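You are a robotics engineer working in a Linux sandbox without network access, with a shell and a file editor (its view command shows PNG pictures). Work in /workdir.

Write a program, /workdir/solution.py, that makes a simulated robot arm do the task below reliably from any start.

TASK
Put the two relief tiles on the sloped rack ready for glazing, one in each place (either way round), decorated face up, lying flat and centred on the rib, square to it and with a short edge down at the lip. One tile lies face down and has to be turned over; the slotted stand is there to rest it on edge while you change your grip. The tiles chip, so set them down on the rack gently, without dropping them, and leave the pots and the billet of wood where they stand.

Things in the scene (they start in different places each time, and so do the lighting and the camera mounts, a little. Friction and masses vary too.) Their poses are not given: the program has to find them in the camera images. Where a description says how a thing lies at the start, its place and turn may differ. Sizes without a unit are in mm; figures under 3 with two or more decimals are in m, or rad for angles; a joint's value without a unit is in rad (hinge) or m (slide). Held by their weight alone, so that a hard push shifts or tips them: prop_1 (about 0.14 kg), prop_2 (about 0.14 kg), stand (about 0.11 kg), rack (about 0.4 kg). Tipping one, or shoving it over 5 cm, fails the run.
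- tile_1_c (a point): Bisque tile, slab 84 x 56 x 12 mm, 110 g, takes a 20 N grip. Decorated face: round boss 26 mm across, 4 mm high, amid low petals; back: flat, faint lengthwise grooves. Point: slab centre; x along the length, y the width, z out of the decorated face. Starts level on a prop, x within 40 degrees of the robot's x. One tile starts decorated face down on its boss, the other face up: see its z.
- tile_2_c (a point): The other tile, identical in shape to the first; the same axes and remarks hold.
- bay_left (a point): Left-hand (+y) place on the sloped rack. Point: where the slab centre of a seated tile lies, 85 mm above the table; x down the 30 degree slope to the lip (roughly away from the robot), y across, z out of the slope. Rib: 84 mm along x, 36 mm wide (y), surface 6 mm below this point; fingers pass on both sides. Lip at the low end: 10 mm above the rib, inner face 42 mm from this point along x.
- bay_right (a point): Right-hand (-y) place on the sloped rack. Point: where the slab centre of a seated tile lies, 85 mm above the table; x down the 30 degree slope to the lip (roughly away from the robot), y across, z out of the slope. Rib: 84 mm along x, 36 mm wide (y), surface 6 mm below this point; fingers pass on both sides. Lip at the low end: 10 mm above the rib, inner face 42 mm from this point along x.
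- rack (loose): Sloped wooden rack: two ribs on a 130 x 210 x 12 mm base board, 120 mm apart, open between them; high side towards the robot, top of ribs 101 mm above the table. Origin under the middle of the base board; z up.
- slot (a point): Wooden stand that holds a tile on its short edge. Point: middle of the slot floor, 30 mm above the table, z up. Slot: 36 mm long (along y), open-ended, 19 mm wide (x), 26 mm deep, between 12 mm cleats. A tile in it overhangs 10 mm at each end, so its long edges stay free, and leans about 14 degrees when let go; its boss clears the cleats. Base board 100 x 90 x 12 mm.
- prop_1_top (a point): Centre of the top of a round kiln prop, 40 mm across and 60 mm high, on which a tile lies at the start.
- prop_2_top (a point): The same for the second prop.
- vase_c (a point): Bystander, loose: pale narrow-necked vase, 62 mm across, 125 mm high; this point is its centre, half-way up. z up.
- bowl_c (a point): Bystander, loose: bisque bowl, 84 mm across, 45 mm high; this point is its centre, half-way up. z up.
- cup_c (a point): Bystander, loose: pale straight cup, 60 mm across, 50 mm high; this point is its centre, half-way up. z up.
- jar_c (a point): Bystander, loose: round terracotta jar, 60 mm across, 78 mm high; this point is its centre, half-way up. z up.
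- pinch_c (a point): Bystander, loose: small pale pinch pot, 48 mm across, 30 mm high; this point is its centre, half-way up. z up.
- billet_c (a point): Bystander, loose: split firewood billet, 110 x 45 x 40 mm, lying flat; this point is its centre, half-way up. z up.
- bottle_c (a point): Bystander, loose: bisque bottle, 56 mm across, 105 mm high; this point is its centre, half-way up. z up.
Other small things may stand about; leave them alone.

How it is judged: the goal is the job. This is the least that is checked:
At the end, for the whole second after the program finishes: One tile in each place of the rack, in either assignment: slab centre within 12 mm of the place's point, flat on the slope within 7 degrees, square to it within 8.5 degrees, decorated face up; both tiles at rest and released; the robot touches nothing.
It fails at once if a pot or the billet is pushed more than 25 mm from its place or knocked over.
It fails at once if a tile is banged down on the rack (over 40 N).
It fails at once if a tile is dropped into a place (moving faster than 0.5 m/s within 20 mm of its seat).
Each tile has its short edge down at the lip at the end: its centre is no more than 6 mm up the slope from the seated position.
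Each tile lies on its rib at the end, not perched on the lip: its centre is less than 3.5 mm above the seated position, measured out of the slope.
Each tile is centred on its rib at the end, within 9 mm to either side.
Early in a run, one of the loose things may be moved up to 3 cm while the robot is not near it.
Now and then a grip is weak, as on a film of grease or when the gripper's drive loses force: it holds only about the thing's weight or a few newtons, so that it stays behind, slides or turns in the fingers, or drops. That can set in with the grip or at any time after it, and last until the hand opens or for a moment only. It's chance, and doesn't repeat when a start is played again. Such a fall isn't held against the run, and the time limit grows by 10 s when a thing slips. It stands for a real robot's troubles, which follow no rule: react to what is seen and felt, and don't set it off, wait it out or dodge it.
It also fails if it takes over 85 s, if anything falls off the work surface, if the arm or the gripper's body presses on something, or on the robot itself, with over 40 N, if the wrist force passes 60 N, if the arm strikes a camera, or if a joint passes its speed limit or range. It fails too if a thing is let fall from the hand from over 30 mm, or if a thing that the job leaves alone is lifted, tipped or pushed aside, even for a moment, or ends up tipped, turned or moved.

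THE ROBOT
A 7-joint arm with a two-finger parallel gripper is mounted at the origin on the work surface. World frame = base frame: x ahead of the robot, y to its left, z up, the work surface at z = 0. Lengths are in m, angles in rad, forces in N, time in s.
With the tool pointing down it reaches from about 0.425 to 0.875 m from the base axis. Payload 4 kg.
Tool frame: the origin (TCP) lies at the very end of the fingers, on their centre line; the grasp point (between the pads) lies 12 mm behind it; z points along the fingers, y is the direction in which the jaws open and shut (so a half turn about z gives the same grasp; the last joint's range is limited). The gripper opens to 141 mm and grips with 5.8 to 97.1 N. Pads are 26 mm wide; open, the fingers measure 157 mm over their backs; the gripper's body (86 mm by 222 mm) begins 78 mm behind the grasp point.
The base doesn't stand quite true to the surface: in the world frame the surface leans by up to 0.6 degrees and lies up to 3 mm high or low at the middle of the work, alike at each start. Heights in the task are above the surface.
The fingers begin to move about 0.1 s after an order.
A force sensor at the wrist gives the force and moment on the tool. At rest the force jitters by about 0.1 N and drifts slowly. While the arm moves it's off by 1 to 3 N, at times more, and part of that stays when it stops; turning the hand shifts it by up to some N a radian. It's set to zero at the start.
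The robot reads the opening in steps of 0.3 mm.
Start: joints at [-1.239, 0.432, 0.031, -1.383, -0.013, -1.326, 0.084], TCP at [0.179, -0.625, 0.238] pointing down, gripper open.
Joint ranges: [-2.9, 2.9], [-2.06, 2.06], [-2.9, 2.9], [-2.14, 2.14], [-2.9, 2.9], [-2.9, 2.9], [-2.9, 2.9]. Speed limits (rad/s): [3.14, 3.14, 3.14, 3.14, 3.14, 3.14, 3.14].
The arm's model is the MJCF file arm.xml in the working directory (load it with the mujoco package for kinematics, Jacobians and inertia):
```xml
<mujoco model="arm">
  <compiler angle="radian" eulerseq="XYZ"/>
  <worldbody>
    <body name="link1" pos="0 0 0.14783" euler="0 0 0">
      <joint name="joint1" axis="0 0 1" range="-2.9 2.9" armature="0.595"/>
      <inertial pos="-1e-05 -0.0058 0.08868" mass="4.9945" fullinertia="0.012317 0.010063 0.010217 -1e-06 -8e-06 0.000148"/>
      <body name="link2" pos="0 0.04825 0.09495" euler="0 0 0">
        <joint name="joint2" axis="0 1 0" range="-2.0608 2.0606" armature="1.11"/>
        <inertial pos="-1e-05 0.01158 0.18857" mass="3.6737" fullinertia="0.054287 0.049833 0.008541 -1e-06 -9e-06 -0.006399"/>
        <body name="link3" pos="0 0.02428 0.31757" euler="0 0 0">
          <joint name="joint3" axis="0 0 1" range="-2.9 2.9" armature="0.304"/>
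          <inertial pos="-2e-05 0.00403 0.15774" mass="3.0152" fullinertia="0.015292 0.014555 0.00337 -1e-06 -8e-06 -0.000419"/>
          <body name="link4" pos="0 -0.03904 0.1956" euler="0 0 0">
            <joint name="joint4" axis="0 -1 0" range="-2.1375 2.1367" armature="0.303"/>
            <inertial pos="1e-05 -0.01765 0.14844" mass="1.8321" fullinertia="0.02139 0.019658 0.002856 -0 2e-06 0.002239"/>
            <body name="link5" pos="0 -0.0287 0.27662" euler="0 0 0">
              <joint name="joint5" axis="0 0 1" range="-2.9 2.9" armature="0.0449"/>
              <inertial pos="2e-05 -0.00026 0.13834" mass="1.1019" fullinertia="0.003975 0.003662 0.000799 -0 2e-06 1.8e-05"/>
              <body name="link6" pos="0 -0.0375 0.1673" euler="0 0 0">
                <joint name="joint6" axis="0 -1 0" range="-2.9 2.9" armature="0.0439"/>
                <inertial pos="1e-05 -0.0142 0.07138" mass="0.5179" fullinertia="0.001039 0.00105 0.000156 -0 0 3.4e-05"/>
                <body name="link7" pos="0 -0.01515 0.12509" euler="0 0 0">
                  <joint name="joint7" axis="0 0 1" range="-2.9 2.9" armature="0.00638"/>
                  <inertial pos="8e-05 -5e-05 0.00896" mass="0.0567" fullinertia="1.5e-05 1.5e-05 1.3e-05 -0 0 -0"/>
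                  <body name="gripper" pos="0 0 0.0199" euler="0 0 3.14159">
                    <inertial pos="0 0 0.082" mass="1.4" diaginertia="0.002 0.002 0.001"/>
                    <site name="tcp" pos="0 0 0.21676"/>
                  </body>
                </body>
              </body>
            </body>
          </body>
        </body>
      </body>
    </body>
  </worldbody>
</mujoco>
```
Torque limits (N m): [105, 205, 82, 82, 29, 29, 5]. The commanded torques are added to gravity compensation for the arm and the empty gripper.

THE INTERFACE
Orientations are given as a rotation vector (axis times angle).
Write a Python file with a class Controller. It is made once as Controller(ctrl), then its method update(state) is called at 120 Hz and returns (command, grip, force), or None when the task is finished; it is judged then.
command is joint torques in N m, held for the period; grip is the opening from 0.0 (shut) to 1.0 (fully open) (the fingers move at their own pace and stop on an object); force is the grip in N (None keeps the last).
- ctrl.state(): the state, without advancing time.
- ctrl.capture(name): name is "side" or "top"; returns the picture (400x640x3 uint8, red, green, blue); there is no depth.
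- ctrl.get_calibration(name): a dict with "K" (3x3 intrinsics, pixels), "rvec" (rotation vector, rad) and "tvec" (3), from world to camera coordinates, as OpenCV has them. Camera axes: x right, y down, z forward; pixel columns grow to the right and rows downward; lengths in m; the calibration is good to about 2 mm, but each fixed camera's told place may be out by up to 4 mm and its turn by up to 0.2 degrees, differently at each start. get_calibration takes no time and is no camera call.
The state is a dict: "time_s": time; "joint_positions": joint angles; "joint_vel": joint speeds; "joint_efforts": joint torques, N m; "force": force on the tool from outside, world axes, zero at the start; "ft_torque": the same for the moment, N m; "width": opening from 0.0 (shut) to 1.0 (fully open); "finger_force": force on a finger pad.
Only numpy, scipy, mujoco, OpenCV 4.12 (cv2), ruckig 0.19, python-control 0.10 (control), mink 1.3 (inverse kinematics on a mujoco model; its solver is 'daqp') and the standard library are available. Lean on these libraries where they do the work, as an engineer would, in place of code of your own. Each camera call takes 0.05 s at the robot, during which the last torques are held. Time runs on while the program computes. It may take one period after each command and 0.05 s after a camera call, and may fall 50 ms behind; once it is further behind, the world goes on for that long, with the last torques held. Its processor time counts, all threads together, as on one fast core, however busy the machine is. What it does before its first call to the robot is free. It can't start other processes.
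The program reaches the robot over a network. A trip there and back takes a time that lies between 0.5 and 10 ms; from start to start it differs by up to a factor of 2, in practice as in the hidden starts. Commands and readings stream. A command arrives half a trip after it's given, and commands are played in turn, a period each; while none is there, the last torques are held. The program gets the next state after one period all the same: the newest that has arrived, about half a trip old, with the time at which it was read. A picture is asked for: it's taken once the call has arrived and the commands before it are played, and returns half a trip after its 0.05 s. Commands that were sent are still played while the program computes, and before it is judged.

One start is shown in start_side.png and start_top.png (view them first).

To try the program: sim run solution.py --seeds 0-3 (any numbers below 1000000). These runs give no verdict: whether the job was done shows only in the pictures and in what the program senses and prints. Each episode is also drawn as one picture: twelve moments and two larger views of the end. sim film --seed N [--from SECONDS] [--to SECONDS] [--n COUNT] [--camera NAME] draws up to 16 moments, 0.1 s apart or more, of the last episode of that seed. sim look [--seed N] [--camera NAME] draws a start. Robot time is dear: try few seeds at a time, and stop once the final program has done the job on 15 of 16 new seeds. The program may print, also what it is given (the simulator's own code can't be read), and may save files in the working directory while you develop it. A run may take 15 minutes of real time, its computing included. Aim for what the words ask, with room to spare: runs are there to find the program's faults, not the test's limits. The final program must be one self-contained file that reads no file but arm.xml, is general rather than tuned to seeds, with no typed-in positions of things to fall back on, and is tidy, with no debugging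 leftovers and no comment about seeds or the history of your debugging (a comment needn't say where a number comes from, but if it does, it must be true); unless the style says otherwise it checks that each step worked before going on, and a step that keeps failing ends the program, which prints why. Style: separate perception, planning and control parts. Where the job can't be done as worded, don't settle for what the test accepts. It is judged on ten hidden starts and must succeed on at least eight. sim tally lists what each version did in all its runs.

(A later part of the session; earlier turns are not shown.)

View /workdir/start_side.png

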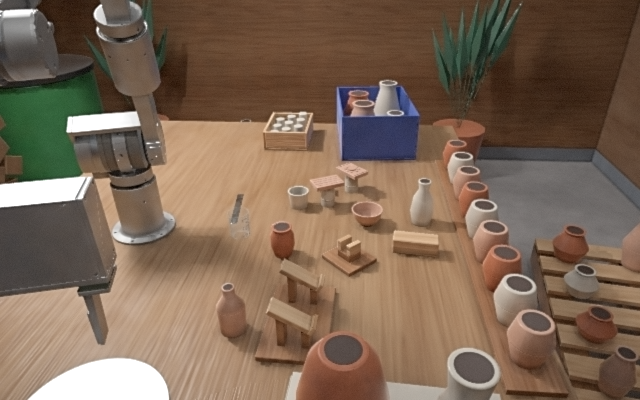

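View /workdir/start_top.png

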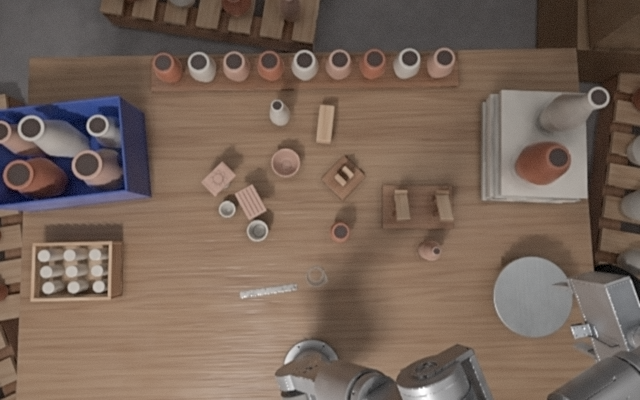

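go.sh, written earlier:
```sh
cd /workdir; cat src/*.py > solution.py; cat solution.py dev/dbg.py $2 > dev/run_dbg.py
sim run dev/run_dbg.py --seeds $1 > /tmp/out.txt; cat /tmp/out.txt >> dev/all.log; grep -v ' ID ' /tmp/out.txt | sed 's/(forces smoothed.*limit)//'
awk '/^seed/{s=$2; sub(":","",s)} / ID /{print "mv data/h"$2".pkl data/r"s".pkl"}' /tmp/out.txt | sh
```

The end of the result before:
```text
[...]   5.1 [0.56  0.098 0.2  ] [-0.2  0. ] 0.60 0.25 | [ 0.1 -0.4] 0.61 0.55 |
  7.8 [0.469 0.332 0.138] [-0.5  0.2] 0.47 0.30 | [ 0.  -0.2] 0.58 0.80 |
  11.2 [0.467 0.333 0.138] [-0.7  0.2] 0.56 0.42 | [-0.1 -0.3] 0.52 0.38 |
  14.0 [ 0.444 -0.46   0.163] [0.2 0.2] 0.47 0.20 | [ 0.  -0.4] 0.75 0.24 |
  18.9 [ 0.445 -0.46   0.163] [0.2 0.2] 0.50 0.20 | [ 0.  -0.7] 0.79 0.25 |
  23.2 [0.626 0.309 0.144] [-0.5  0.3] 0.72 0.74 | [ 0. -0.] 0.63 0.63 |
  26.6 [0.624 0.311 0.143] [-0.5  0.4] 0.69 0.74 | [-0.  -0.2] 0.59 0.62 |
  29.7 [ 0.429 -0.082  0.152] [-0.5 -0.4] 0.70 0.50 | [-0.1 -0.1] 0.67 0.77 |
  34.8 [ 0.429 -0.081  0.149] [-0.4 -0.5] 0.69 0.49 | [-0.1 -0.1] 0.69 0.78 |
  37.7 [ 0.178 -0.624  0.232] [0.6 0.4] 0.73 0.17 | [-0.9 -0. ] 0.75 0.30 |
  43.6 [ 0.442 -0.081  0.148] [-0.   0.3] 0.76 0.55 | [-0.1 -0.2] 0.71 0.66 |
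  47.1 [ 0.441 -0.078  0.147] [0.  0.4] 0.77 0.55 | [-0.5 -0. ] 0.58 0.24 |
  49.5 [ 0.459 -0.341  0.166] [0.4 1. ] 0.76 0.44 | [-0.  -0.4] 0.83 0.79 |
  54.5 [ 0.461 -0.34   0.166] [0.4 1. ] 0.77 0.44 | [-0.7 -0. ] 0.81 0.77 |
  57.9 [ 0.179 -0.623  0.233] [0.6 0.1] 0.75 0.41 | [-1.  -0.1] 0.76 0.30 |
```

```bash
cd /workdir; python dev/v.py 11 19 30; cp pics/z1.png pics/z2.png; cp pics/p.png pics/p2.png; python dev/v.py 21 28 50;  cp pics/z1.png pics/z3.png; python dev/v.py 5 19 52
```

View /workdir/pics/z2.png

View /workdir/pics/z3.png

View /workdir/pics/z1.png

View /workdir/pics/p.png

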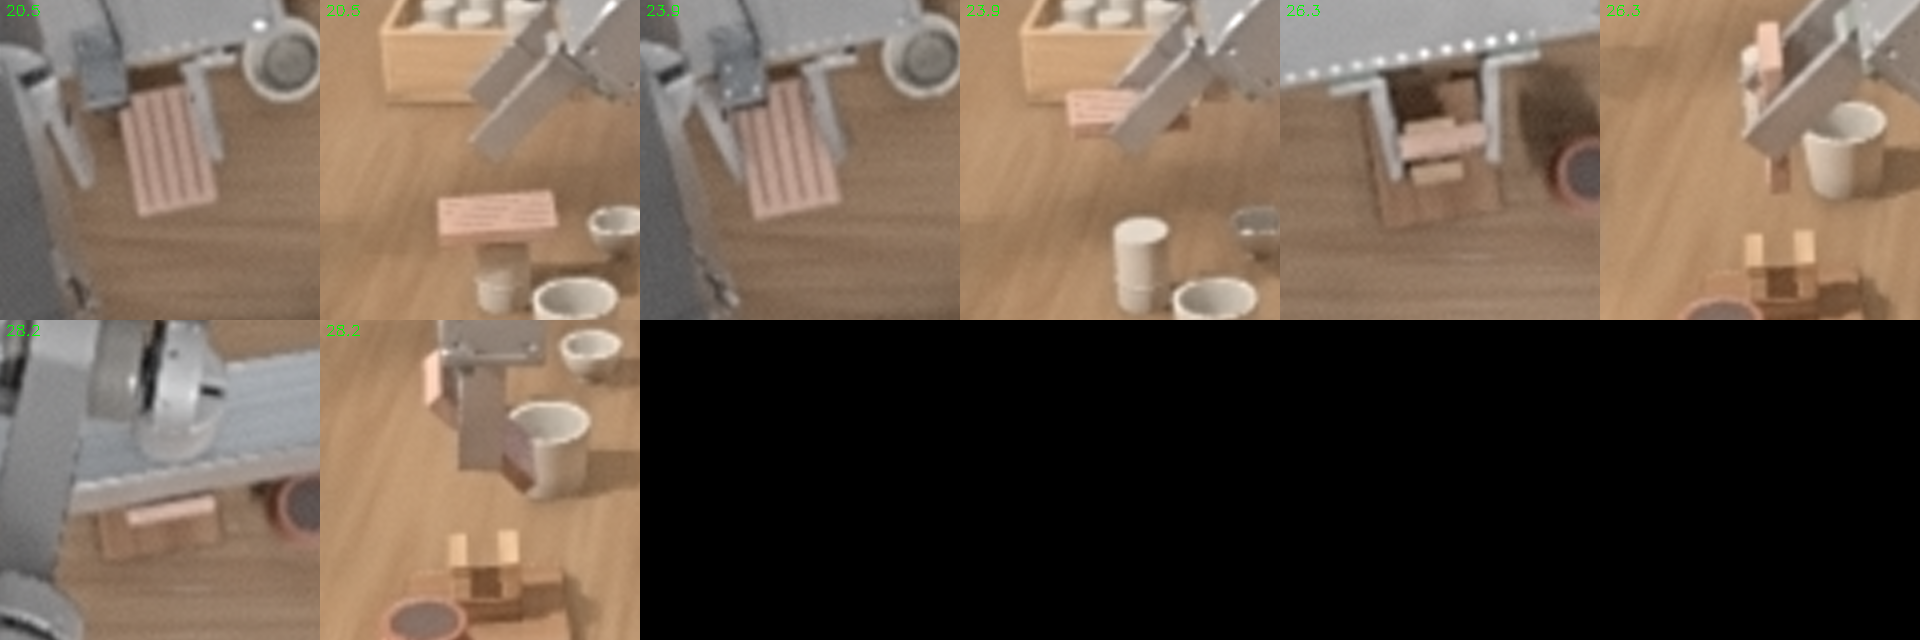

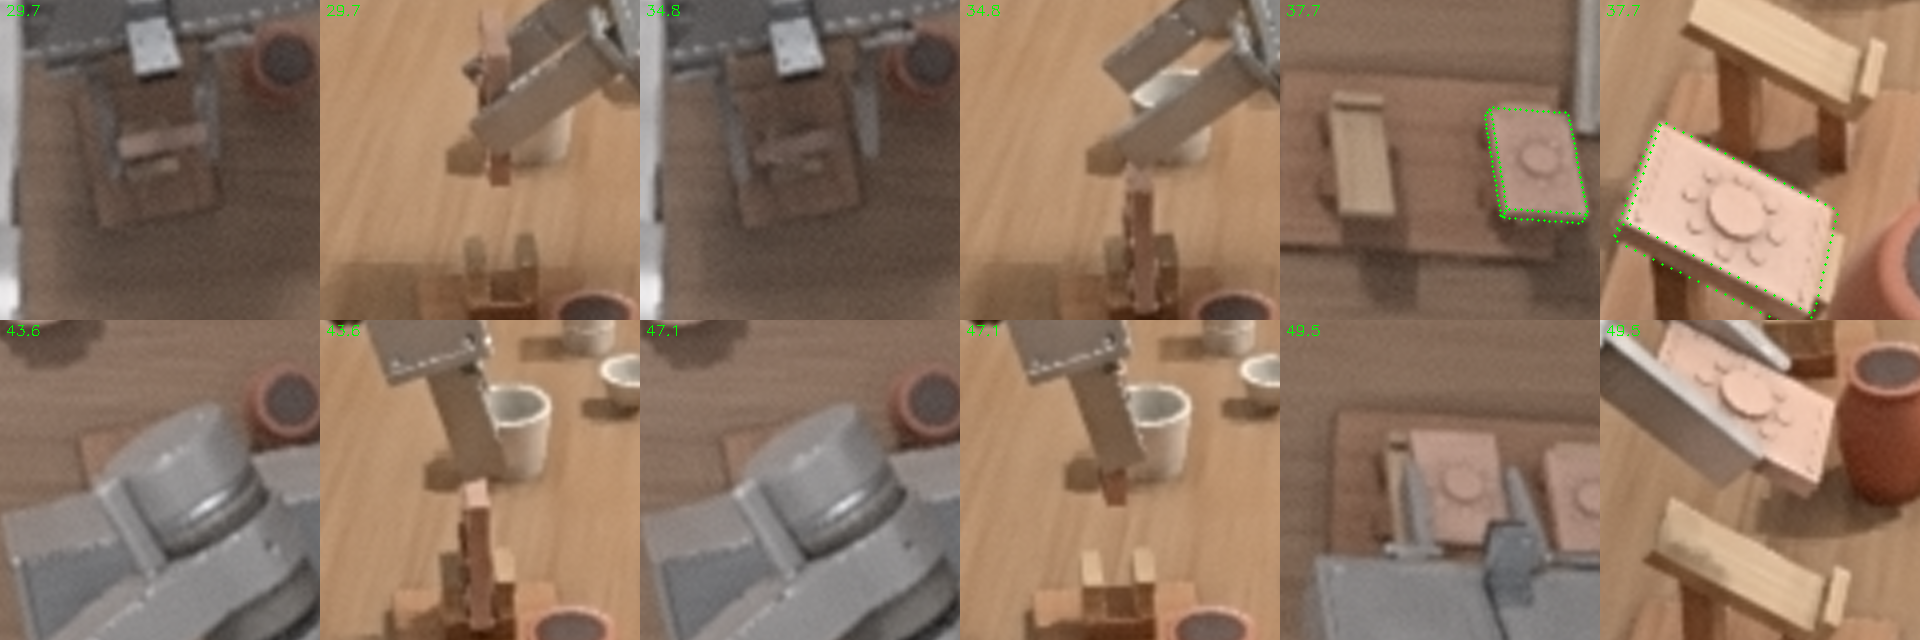

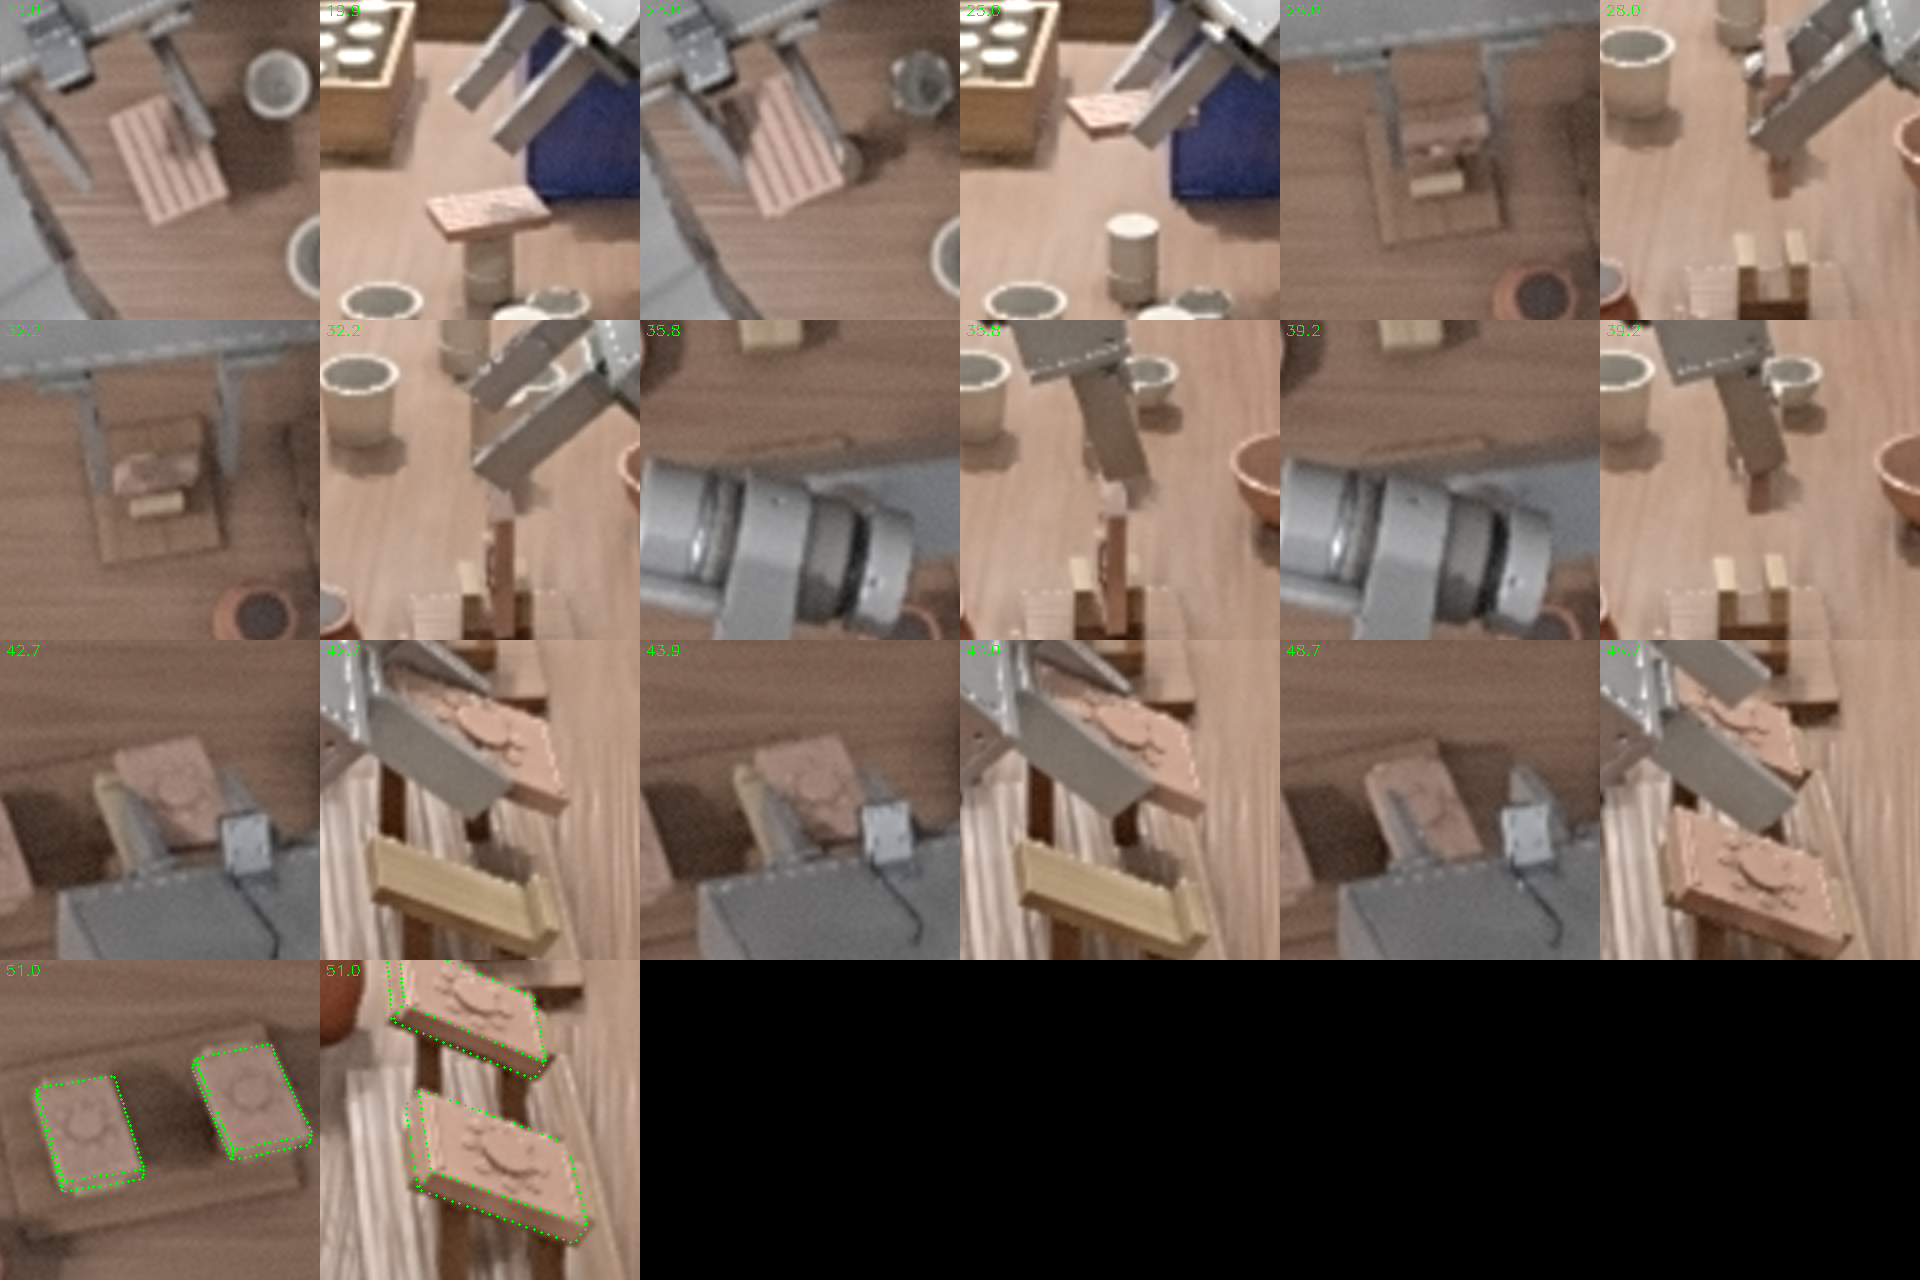

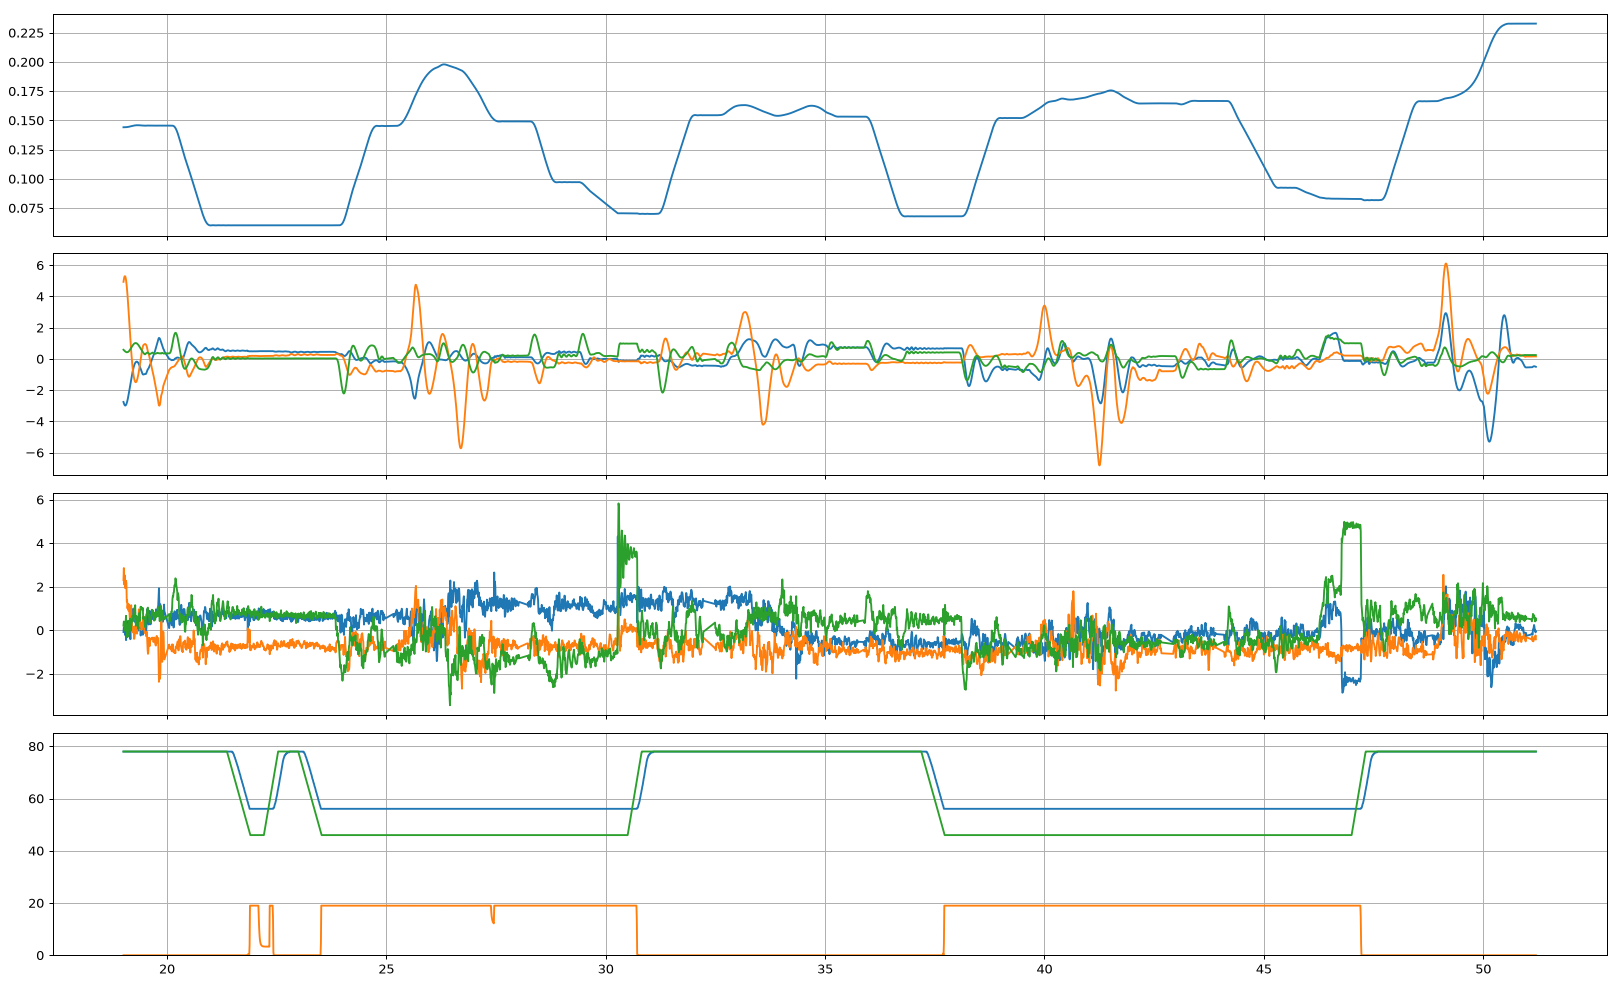

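```bash
cd /workdir; cat > /tmp/b.py <<'E'
import sys; sys.path.insert(0,'dev')
from v import *
ims=[]
for s,k in((5,10),(11,10),(21,11),(25,14)):
    L,pics,cams=pickle.load(open(f'data/r{s}.pkl','rb'))
    for v in views(pics[k],cams):
        l=np.log(v.im+10).astype(np.float32);a=l[...,0]-l[...,1];b=l[...,1]-l[...,2]
        G=np.array(list(itertools.product(np.linspace(.2,.8,20),np.linspace(-.45,.45,30),[0])));px=v.camera.project(G)[None]
        A,B=np.median(v.sample(a,px)),np.median(v.sample(b,px));print(A,B)
        h=cv2.GaussianBlur((a*B-b*A)/np.hypot(A,B),(0,0),.6)
        ims.append(cv2.resize(np.clip(128+h*1500,0,255).astype(np.uint8)[100:340,160:480],None,fx=1.5,fy=1.5))
cv2.imwrite('pics/z1.png',grid(ims,4))
E
python /tmp/b.py
```

View /workdir/pics/z1.png

```text
0.18955705 0.12959528
0.1523785 0.11882229
0.18135917 0.18475871
0.21572912 0.25601926
0.16607687 0.12986788
0.21343753 0.23024142
0.16998568 0.13714007
0.20992526 0.22178684
```

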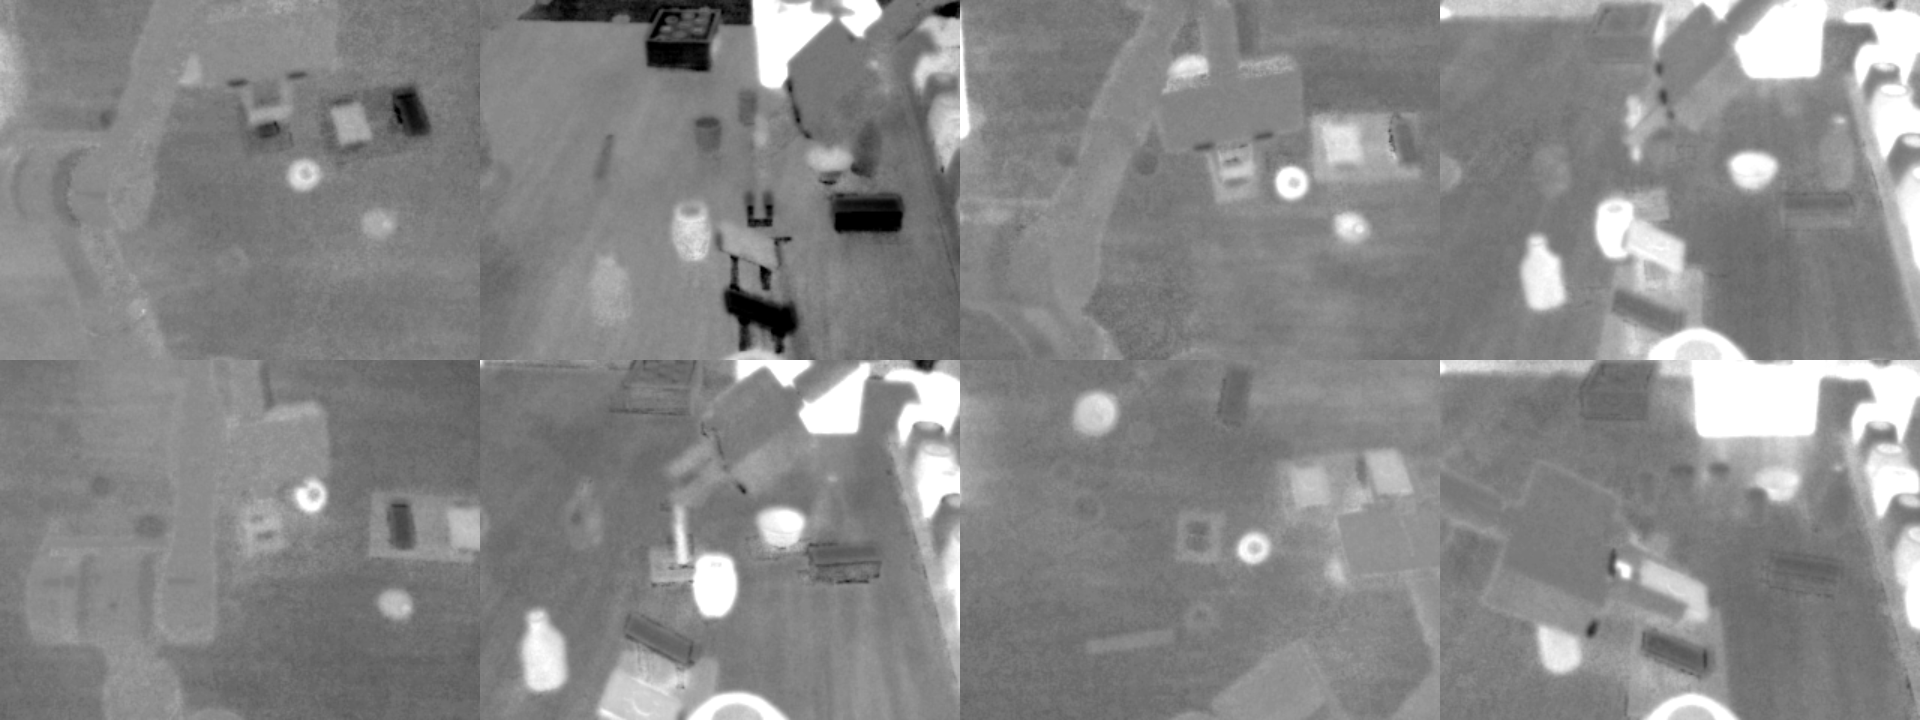

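```bash
cd /workdir; PYTHONPATH=dev python - <<'E'
from ed import *
sub(B,"\nPROP =",'''TILE_SURFACE = np.array([p for p in itertools.product(range(-42, 43, 7), range(-28, 29, 7), (-6, 0, 6))
                         if (np.abs(p) == (42, 28, 6)).sum() == 1]) * MM

PROP =''')
sub(B,"def corners(",'''def grown(boxes, margin):
    return [Box(b.pose, b.half + margin) for b in boxes]


def corners(''')
sub(C,"[Box(b.pose, b.half + 0.5 * MM) for b in shape.boxes]","grown(shape.boxes, 0.5 * MM)")
sub(D,"HAND.boxes + HAND_FITTINGS + finger_boxes(opening)","HAND.boxes + grown(HAND_FITTINGS + finger_boxes(opening + 3 * MM), 1.5 * MM)")
sub(C,"    def nearby_edges",'''    def tints(self, points, blockers):
        """Hue and saturation at those of the points that are in sight."""
        points = self.visible(Edges(points, points), blockers).points
        if not len(points):
            return np.zeros((0, 2))
        red, green, blue = np.linalg.solve(self.COLOUR_AXES, self.sample(self.colour, self.camera.project(points)[None])[0].T)
        return np.c_[np.arctan2(green - blue, red - green), np.hypot(green - blue, red - green)]

    def nearby_edges''')
sub(C,'''and return the one that the views support best."""''','''to where the views support it best; the best of all comes first."""''')
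sub(C,"Slide each of the poses along two axes, to","Slide each pose along two axes to")
sub(C,"    return max(found, key=lambda entry: entry[0])[1]","    return [pose for _, pose in sorted(found, key=lambda entry: -entry[0])]")
sub(C,"35 * MM, views, blockers) if","35 * MM, views, blockers)[0] if")
sub(C,"        self.find_bystanders(views)\n",'''        self.tile_tints = [np.median(np.vstack([self.tints(tile, self.poses[tile], view) for tile in TILES]), axis=0)
                           for view in views]
        self.find_bystanders(views)
''')
sub(C,"    def prop_under",'''    def tints(self, tile, pose, view):
        return view.tints(apply(pose, TILE_SURFACE), self.boxes(tile) + placed(TILE.boxes, pose))

    def merit(self, tile, found, views):
        """How credible a fit of a tile is, by its edges, its colour and how much of it is in sight."""
        matches = []
        for view, (hue, saturation) in zip(views, self.tile_tints):
            hues, saturations = self.tints(tile, found.pose, view).T
            matches += list(np.exp(-((hues - hue) / 0.17) ** 2) * (saturations > 0.55 * saturation))
        return (found.score + 0.6 * sum(matches) / (len(matches) + 5)) * min(1, 0.6 + found.seen)

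    def prop_under''')
span(C,"def find_held_tile","def find_tile_in_bay",'''def find_held_tile(scene, tile, views, expected, tool):
    """The tile in the jaws, and whether it has clearly slid or turned between the pads."""
    blockers = scene.boxes(tile)
    free = np.abs(tool[:3, 1] @ expected[:3, :3]) < 0.5
    spread = np.r_[free * 2 * MM, ~free * 3 * DEG]
    firm = fit(TILE, expected, views, blockers, 0.1 * spread)
    turned = [expected @ turn(*~free * angle) for angle in HALF_TURN]
    guesses = [expected] + slide(TILE, turned, expected[:3, :3].T[free], 22.5 * MM, views, blockers)[:8]

    def change(found):
        return np.linalg.norm(apply(found.pose, TILE.points) - apply(firm.pose, TILE.points), axis=1).max()

    def credit(found):
        between_pads = (abs(apply(inverse(found.pose) @ tool, -PAD_DEPTH * UP)) < TILE.boxes[0].half + 15 * MM).all()
        return between_pads * scene.merit(tile, found, views) - 0.003 * change(found) / MM

    loose = max((fit(TILE, guess, views, blockers, spread) for guess in guesses), key=credit)
    slipped = change(loose) > 2.5 * MM and credit(loose) > credit(firm) + 0.12
    return (loose if slipped else firm), slipped


''')
sub(C,"key=lambda f: f.score * min(f.seen, 0.7))","key=lambda f: scene.merit(tile, f, views) * min(f.seen, 0.7))")
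sub(F,"find_held_tile(tool @ inverse(self.grip), tool[:3, 1], views, self.scene.boxes(self.tile))","find_held_tile(self.scene, self.tile, views, tool @ inverse(self.grip), tool)")
sub(F,"shift(0.56, -0.18, 0.20) @ turn(z=0.3)","shift(0.56, -0.28, 0.19) @ turn(z=0.1)")
sub(F,"shift(0.56, 0.10, 0.20) @ turn(z=0.7)","shift(0.56, 0.18, 0.19) @ turn(z=0.7)")
sub(F,'''        robot, shots = self.robot, []
        yield from robot.hold(0)
        first_views = robot.look()
''','''        robot = self.robot
        yield from robot.hold(0)
        shots = [(robot.look(), robot.tool)]
''');sub(F,"Scene(first_views)","Scene(shots[0][0])")
G='/workdir/dev/dbg.py'
sub(G,"def find_held_tile(e,*a):\n    f,s=_h(e,*a);","def find_held_tile(sc,t,v,e,T):\n    f,s=_h(sc,t,v,e,T);PICS[-1]['held']=(t,f.pose);")
E
cat > dev/h.py <<'E'
from v import *
rng=np.random.default_rng(0);ok=n=fp=0
for s in sys.argv[1:]:
    L,pics,cams=pickle.load(open(f'data/r{s}.pkl','rb'));sc=Scene(views(pics[0],cams));G=None
    for p,nx in zip(pics,pics[1:]):
        if p['state']['width']>.42: G=None;continue
        T=arm.tool_pose(p['state']['joint_positions']);sc.poses=dict(p['poses'])
        if G is None: t=min(TILES,key=lambda t:distance(nx['poses'][t],T));G=inverse(T)@nx['poses'][t]
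        vs=views(p,cams);E=T@G;t0=time.time();f,sl=find_held_tile(sc,t,vs,E,T);fp+=sl;o=[];dt=time.time()-t0
        for k in range(6):
            X=E@turn(y=rng.normal()*(.1,.5)[k%2])@shift(rng.uniform(-12,12)*MM,0,rng.uniform(-8,8)*MM)
            g,s2=find_held_tile(sc,t,vs,X,T);e=np.linalg.norm(apply(g.pose,TILE.points)-apply(f.pose,TILE.points),axis=1).max()/MM;o.append(f'{e:.0f}'+'*'*(not s2));ok+=e<4;n+=1
        print(s,'%.1f'%p['state']['time_s'],sl,'%.2f %.2f %.2f'%(f.score,f.seen,sc.merit(t,f,vs)),o,'%.2f'%dt)
print(fp,ok,n)
E
OMP_NUM_THREADS=1 python dev/h.py 1 2 5 11 21 25
```

```text
1 8.9 False 0.03 0.60 0.08 ['10*', '12*', '9*', '34*', '18*', '21*'] 0.51
1 10.7 False -0.04 0.50 -0.02 ['10*', '30*', '12*', '24*', '11*', '14*'] 0.34
1 19.6 False -0.09 0.82 0.11 ['65', '34*', '9*', '11*', '15*', '32*'] 0.46
1 22.1 False -0.01 1.00 0.01 ['11*', '23*', '11*', '14*', '15*', '52*'] 0.60
1 31.1 True 0.22 0.40 0.49 ['46*', '18', '17', '56*', '49*', '16'] 0.50
1 32.7 False -0.03 1.00 0.10 ['16*', '39*', '14*', '17*', '12*', '29*'] 0.62
2 9.1 False -0.04 0.73 0.05 ['8*', '17*', '7*', '24*', '11*', '22*'] 0.55
2 11.1 False 0.07 0.85 0.16 ['10*', '4*', '8*', '12*', '7*', '50*'] 0.59
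2 19.9 False 0.05 0.87 0.30 ['14*', '12*', '8*', '11*', '12*', '8*'] 0.57
2 22.6 False -0.16 1.00 -0.06 ['20*', '18*', '3*', '37*', '8*', '20*'] 0.58
2 40.8 False 0.22 0.58 0.29 ['38', '11*', '10*', '40', '40', '35'] 0.39
2 42.7 True 0.19 0.82 0.32 ['34', '14', '34', '14', '39', '43'] 0.58
5 10.5 False 0.33 0.34 0.81 ['1', '2', '1', '7*', '2', '1'] 0.44
5 12.6 False 0.38 0.42 0.88 ['1', '1', '1', '86', '1', '1'] 0.46
5 25.0 False 0.64 0.63 1.20 ['1', '0', '1', '3', '1', '31*'] 0.53
5 28.0 False 0.41 0.73 0.93 ['6', '6', '6', '6', '6', '6'] 0.55
5 39.2 False 0.55 0.10 0.58 ['11', '11', '12', '10', '10', '12'] 0.46
5 42.7 True 0.62 0.39 1.17 ['6', '0', '5', '0', '0', '0'] 0.55
5 43.9 True 0.61 0.38 1.14 ['0', '6', '6', '6', '0', '6'] 0.50
11 10.9 False 0.49 0.51 0.80 ['2', '1', '3', '2', '2', '1'] 0.47
11 13.2 False 0.41 0.44 0.92 ['8*', '6', '6', '5', '9*', '4'] 0.51
11 23.9 False 0.65 0.57 1.17 ['1', '1', '1', '1', '1', '1'] 0.55
11 26.3 True 0.49 0.71 1.00 ['0', '1', '0', '0', '0', '9'] 0.55
21 11.2 False 0.34 0.50 0.79 ['1', '4*', '1', '12*', '10*', '13*'] 0.54
21 14.0 False 0.64 0.32 0.94 ['1', '1', '1', '1', '1', '1'] 0.43
21 26.6 False 0.66 0.53 1.08 ['1', '1', '1', '2', '1', '2'] 0.49
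21 29.7 False 0.39 0.74 0.90 ['2', '2', '8*', '2', '2', '2'] 0.53
21 47.1 False 0.38 0.09 0.38 ['4*', '7', '16', '15', '14', '31'] 0.46
21 49.5 False 0.72 0.44 1.29 ['1', '1', '1', '2', '0', '1'] 0.54
25 12.7 False 0.45 0.49 0.94 ['0', '0', '0', '0', '4*', '0'] 0.41
25 15.1 False 0.41 0.60 0.94 ['1', '1', '1', '1', '1', '1'] 0.50
25 27.5 False 0.58 0.52 1.13 ['1', '1', '1', '1', '1', '1'] 0.56
25 31.1 False 0.52 0.59 1.04 ['4*', '0', '0', '0', '0', '0'] 0.49
25 42.4 False 0.45 0.22 0.76 ['2', '2', '7*', '2', '3', '2'] 0.50
25 46.1 False 0.66 0.55 1.22 ['2', '2', '2', '2', '2', '2'] 0.53
5 101 210
```

```bash
cd /workdir; cat > /tmp/b.py <<'E'
import sys; sys.path.insert(0,'dev')
from v import *
ims=[]
for s,ts in((5,(25,28,42.7)),(11,(13.2,23.9,26.3))):
    L,pics,cams=pickle.load(open(f'data/r{s}.pkl','rb'));sc=Scene(views(pics[0],cams));G=None
    w=(L[:,21]>0)&(L[:,19]<18.5);print(s,L[w][:,[0,19]].T)
    for p,nx in zip(pics,pics[1:]):
        if p['state']['width']>.42: G=None;continue
        T=arm.tool_pose(p['state']['joint_positions']);sc.poses=dict(p['poses'])
        if G is None: t=min(TILES,key=lambda t:distance(nx['poses'][t],T));G=inverse(T)@nx['poses'][t]
        if min(abs(p['state']['time_s']-np.array(ts)))>.2: continue
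        vs=views(p,cams);E=T@G;g,_=find_held_tile(sc,t,vs,E@turn(y=.4),T);D=inverse(E)@g.pose;print(s,D[:3,3]/MM,rotation_vector(D)/DEG,sc.merit(t,g,vs),sc.merit(t,judge(TILE,E,vs,sc.boxes(t)),vs))
        ims+=[crop(vs[1],it,E[:3,3],26,6) for it in ([],[(TILE,E)],[(TILE,g.pose)])]
cv2.imwrite('pics/z1.png',grid(ims,6))
E
OMP_NUM_THREADS=1 python /tmp/b.py
```

View /workdir/pics/z1.png

```text
5 [[27.392 27.4   27.408 27.417 27.425 27.433 27.442 27.45 ]
 [16.516 14.961 13.959 13.298 12.854 12.552 12.345 12.202]]
5 [-0.019  0.     0.35 ] [ 0.    -0.442 -0.   ] 1.1985713157959759 1.1995701854199918
5 [ 6.262 -0.    -2.099] [-0.     1.051  0.   ] 1.02233847961684 0.8914599682386645
5 [4.478 0.    1.263] [-0.     1.166 -0.   ] 1.1640238580989577 0.9680695663121216
11 []
11 [-0.841  0.    -0.43 ] [ 0.     5.509 -0.   ] 0.9540901860838779 0.913126536845216
11 [ 0.707 -0.    -0.004] [ 0.    -1.322 -0.   ] 1.1888710737604833 1.1562192335782064
11 [ 2.032 -0.    -2.815] [ 0.     1.176 -0.   ] 1.0038460448058395 0.7345133195249685
```

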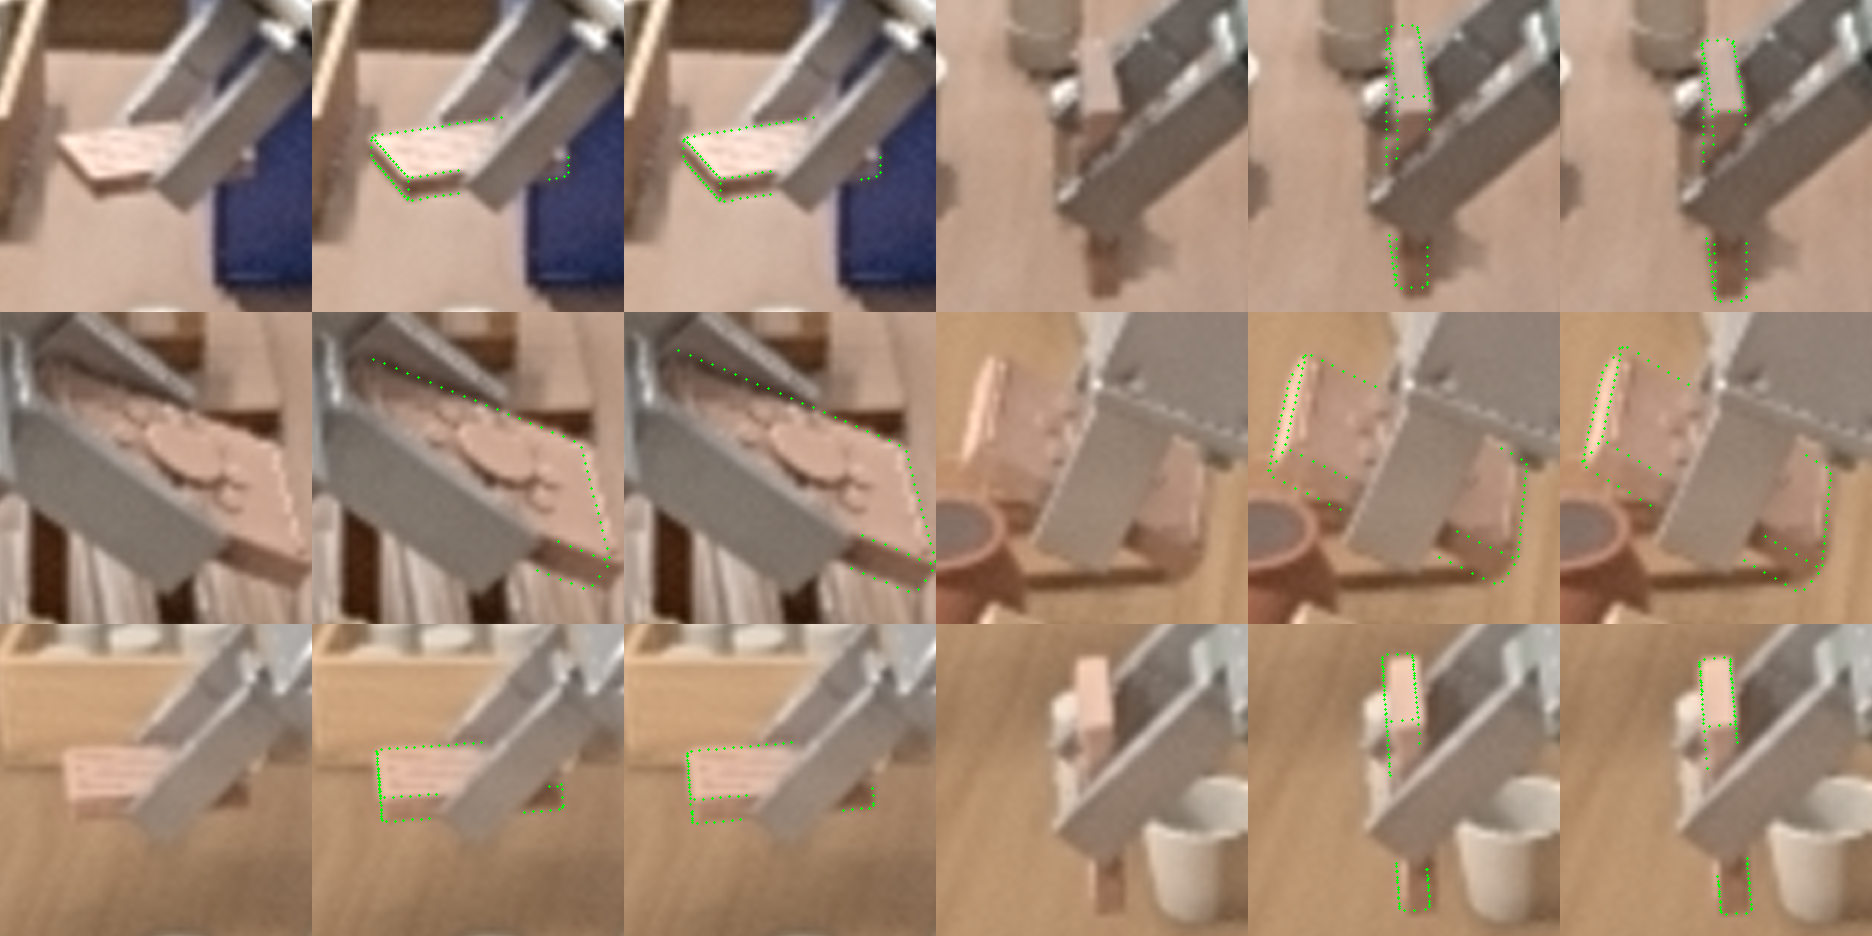

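```bash
cd /workdir; PYTHONPATH=dev python - <<'E'
from ed import *
sub(C,'''and whether it has clearly slid or turned between the pads."""''','''where it can only slide and turn between the pads, and how far its corners have shifted."""''')
sub(C,"blockers, 0.1 * spread)","blockers, np.r_[free * 0.7 * MM, ~free * 0.25 * DEG], (2, 1.2, 0.8))")
sub(C,"apply(firm.pose, TILE.points)","apply(expected, TILE.points)")
span(C,"    slipped = change","def find_tile_in_bay",'''    found = loose if credit(loose) > max(credit(firm) + 0.08, CREDIBLE) else firm
    return found, change(found)


''')
sub(C,"RECOGNISED, TILE_SEEN = 0.25, 0.33","RECOGNISED = 0.25  # The least score of a fit that counts as the thing.\nCREDIBLE = 0.45  # The same for the merit of a tile's fit.")
sub(F,"found, slipped =","found, slip =");sub(F,"if slipped:","if slip > 9 * MM:")
sub(F,"        if found.score < TILE_SEEN:\n","        if scene.merit(tile, found, views) < CREDIBLE:\n")
sub(F,'''let go")
        scene.record(tile, found)''','''let go")
        scene.record(tile, found, least=0)''')
sub(C,"def record(self, name, found):\n        if found.score < RECOGNISED:","def record(self, name, found, least=RECOGNISED):\n        if found.score < least:")
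sub(F,"if found.score < TILE_SEEN or","if scene.merit(tile, found, views) < CREDIBLE or")
sub(F,"            found = find_tile_in_slot(scene.poses[tile], views, blockers)","            on_floor = shift(z=(place_pose(scene, place) - scene.poses[tile])[2, 3]) @ scene.poses[tile]\n            found = find_tile_in_slot(on_floor, views, blockers)")
sub(E,"                break\n        return True","                break\n        self.q = np.array(self.state[\"joint_positions\"])\n        return True")
sub('/workdir/dev/dbg.py',"'%.2f %.2f'%f[1:],s)","'%.2f %.2f'%f[1:],'%.1f'%(s/MM))")
E
cat > dev/drop.py <<'E'
_C2=Controller
class Controller(_C2):
    n=0;was=False;t0=None;rng=None
    def update(s,st):
        r=_C2.update(s,st);ro=s.job.robot
        if s.rng is None:
            s.rng=np.random.default_rng(int(abs(ro.ctrl.get_calibration('top')['tvec'][0])*1e8));s.k=s.rng.choice([1,2,2,3]);s.dt=s.rng.uniform(1.0,3.4)
        if ro.carrying and not s.was:
            s.n+=1
            if s.n==s.k: s.t0=st['time_s']+s.dt;print('INJECT at %.1f'%s.t0)
        s.was=ro.carrying
        if r is not None and s.t0 and st['time_s']>s.t0:
            s.c=getattr(s,'c',0)+1
            if s.c<30: r=(r[0],59/141,r[2])
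        return r
E
sh dev/go.sh 40-43 dev/drop.py | grep -v 'held\|inbay'
```

```text
seed 40: ran (81.32 s, 5.02 s of it while the program computed)
  peaks : {'wrist_N': 7.31, 'joint_speed': 0.65}
  printed:
    5.3  MOVED rack [-0.1 21.5  0. ]
    5.3 s: rack moved
    5.3 plan tile 2 ('rack', 0) [7, 22] 0.0 0.0
    17.6   lower_into_bay [ 0.6 -0.2  0.3] [ 0.   0.  -0.1] Fmax 4.9 end 0.8
    19.3 plan tile 1 ('stand', 1) [45, 45] 0.0 0.3
    INJECT at 25.1
    26.6 s: tile 1 has slipped out of the fingers
    30.0  LOST [509.2 195.3  10.6] [ -0.1   0.2 -10. ] 0.76 1.00
    30.0 plan tile 1 ('stand', 1) [23, 68] 0.7 0.0
    47.9   lower_straight [ 0.5 -0.2  0.5] [ 0.1 -0.1  0.1] Fmax 4.7 end 4.7
    49.6  inslot [ 0.6 -0.   5.8] [-0.1 11.1  0. ] 0.35 0.85
    49.6 plan tile 1 ('rack', 1) [11, 60] 1.6 1.5
    56.6 s: tile 1 has shifted in the fingers
    61.0   lower_straight [-6.4  0.6 -0.7] [0.  0.1 0. ] Fmax 9.6 end 8.0
    62.8  inslot [-0.  -0.  -2.1] [ 0.  -0.2  0. ] 0.35 0.52
    62.8 plan tile 1 ('rack', 1) [7, 53] 0.6 1.0
    75.3   lower_into_bay [ 0.3 -0.3  1.4] [-0.  -0.1 -0. ] Fmax 3.2 end 2.3
    Both tiles are seated on the rack.
    FINAL tile 1 [-1.9  0.7  0. ] [-0.   0.  -1.1] 0.50
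    FINAL tile 2 [-1.4  0.5 -0. ] [-0.   0.  -1.4] 0.51
    shifted {'rack': 21.4, 'prop 1': 2.2} minscore 0.47 table [ 0.  0. -0.] [-0.2 -0.1  0. ]
    WEAK [25.4 70.4] 141
seed 41: ran (93.56 s, 5.62 s of it while the program computed)
  peaks : {'wrist_N': 4.02, 'joint_speed': 0.67}
  printed:
    5.3  MOVED rack [14.3 -4.4 -0. ]
    5.3 s: rack moved
    5.3 plan tile 2 ('rack', 0) [8, 22] 0.0 0.0
    16.7   lower_into_bay [ 0.3 -0.7  0.2] [ 0.   0.  -0.1] Fmax 3.1 end 0.6
    18.4 plan tile 1 ('stand', 1) [45, 45] 0.0 0.2
    29.7   lower_straight [-3.8  0.5  0.4] [-0.  -0.1  0.1] Fmax 4.6 end 4.2
    31.4  inslot [-0.  -0.  -1.1] [ 0.3 -0.8  0. ] 0.43 0.93
    31.4 plan tile 1 ('rack', 1) [7, 53] 0.3 0.5
    INJECT at 39.6
    41.1 s: tile 1 has slipped out of the fingers
    44.7  MOVED stand [-4.2  6.7 -0. ]
    44.7  LOST [435.5  56.6   7.5] [ -0.1   0.2 -10. ] 0.77 0.86
    44.7 plan tile 1 ('prop 2', 5) [1, 0] 0.1 0.0
    59.1   lower_straight [-0.   0.2 -1.2] [-0.  -0.   0.1] Fmax 4.0 end 3.6
    60.8 plan tile 1 ('stand', 1) [38, 52] 0.2 0.1
    72.8   lower_straight [-2.1  0.4  0. ] [-0.  -0.   0.1] Fmax 4.7 end 4.3
    74.5  inslot [-0. -0. -1.] [-0.1 -1.9  0. ] 0.49 0.93
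    74.5 plan tile 1 ('rack', 1) [6, 53] 0.3 0.5
    90.3   lower_into_bay [0.4 0.4 0.2] [-0. -0.  0.] Fmax 3.3 end 1.6
    Both tiles are seated on the rack.
    FINAL tile 1 [-0.3  0.4  0. ] [ 0.  -0.   0.4] 0.68
    FINAL tile 2 [-0.  -1.6  0. ] [ 0.  -0.  -1.4] 0.66
    shifted {'rack': 14.9, 'stand': 8.0, 'prop 1': 1.1, 'prop 2': 2.1} minscore 0.57 table [ 0.   0.  -1.6] [-0.5 -0.1  0. ]
    WEAK [12.2 65.7] 169
seed 42: ran (51.93 s, 3.48 s of it while the program computed)
  peaks : {'wrist_N': 4.28, 'joint_speed': 0.41}
  printed:
    5.3  MOVED rack [  9.9 -19.3  -0. ]
    5.3 s: rack moved
    5.3 plan tile 2 ('rack', 0) [15, 14] 0.0 0.0
    17.0   lower_into_bay [ 0.4 -0.6  0.3] [-0. -0.  0.] Fmax 2.9 end 1.6
    18.7 plan tile 1 ('stand', 0) [68, 23] 0.1 0.4
    INJECT at 25.9
    27.1 s: tile 1 has slipped out of the fingers
    30.7  LOST [607.8 227.5   4.2] [ 0.  -0.5 10. ] 0.74 1.00
    30.7 plan tile 1 ('rack', 1) [3, 29] 0.0 0.0
    45.7   lower_into_bay [ 0.8 -0.2 -0. ] [-0.  -0.  -0.3] Fmax 4.9 end 1.8
    Both tiles are seated on the rack.
    FINAL tile 1 [-1.  -1.1 -0. ] [ 0.   0.  -0.1] 0.68
    FINAL tile 2 [-1.8 -1.5 -0. ] [ 0.   0.  -0.7] 0.60
    shifted {'rack': 21.9, 'prop 1': 2.2, 'prop 2': 2.2} minscore 0.51 table [0.  0.  1.2] [-0.3  0.   0. ]
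    WEAK [26.  27.1] 130
seed 43: ran (83.47 s, 17.81 s of it while the program computed)
  peaks : {'wrist_N': 9.79, 'joint_speed': 0.67}
  printed:
    5.3  MOVED rack [ 0.1 26.  -0. ]
    5.3 s: rack moved
    5.3 plan tile 2 ('rack', 0) [0, 30] 0.0 0.0
    INJECT at 12.2
    13.6 s: tile 2 has slipped out of the fingers
    16.6  MOVED pinch pot [-16.   28.1   0. ]
    16.6  LOST [514.7  93.8  10. ] [ 0.9 -1.5  9.8] 0.67 0.89
    16.6 plan tile 2 ('prop 2', 2) [10, 0] 1.5 0.0
    23.6 s: the fingers met something on the way down to tile 2
    28.0  LOST [514.6  93.8   9.9] [ 0.9 -1.5  9.8] 0.67 0.89
    28.0 plan tile 2 ('prop 2', 2) [10, 0] 1.5 0.0
    35.1 s: the fingers met something on the way down to tile 2
    39.6  LOST [514.6  93.7  10.1] [ 1.  -1.5  9.8] 0.66 0.90
    39.6 plan tile 2 ('prop 2', 2) [10, 0] 1.5 0.0
    46.7 s: the fingers met something on the way down to tile 2
    51.1  LOST [514.6  93.9  10.1] [ 0.9 -1.5  9.8] 0.67 0.89
    51.1 plan tile 2 ('prop 2', 2) [10, 0] 1.5 0.0
    58.7 s: the fingers met something on the way down to tile 2
    63.2  LOST [514.7  93.8   9.8] [ 0.9 -1.5  9.8] 0.67 0.89
    63.2 plan tile 2 ('prop 2', 2) [10, 0] 1.5 0.0
    70.4 s: the fingers met something on the way down to tile 2
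    74.8  LOST [514.7  93.9   9.7] [ 0.9 -1.5  9.9] 0.67 0.89
    74.8 plan tile 2 ('prop 2', 2) [10, 0] 1.4 0.0
    Giving up: too many steps have failed; the last time, the fingers met something on the way down to tile 2.
    FINAL tile 1 [-42.3 234.  -44.2] [-157.5   49.9  -42.3] 0.76
    FINAL tile 2 [ -71.5  220.5 -128.3] [ 18.9 -20.1 -44.7] 0.67
    shifted {'rack': 26.0, 'prop 2': 1.5, 'pinch pot': 32.4} minscore 0.52 table [0.  0.  0.8] [-0.4  0.1  0. ]
    WEAK [12.3 13.6] 160
seed 40 drawn, picture: /workdir/pics/film_60_40.png
seed 41 drawn, picture: /workdir/pics/film_60_41.png
seed 42 drawn, picture: /workdir/pics/film_60_42.png
seed 43 drawn, picture: /workdir/pics/film_60_43.png
4 run
```

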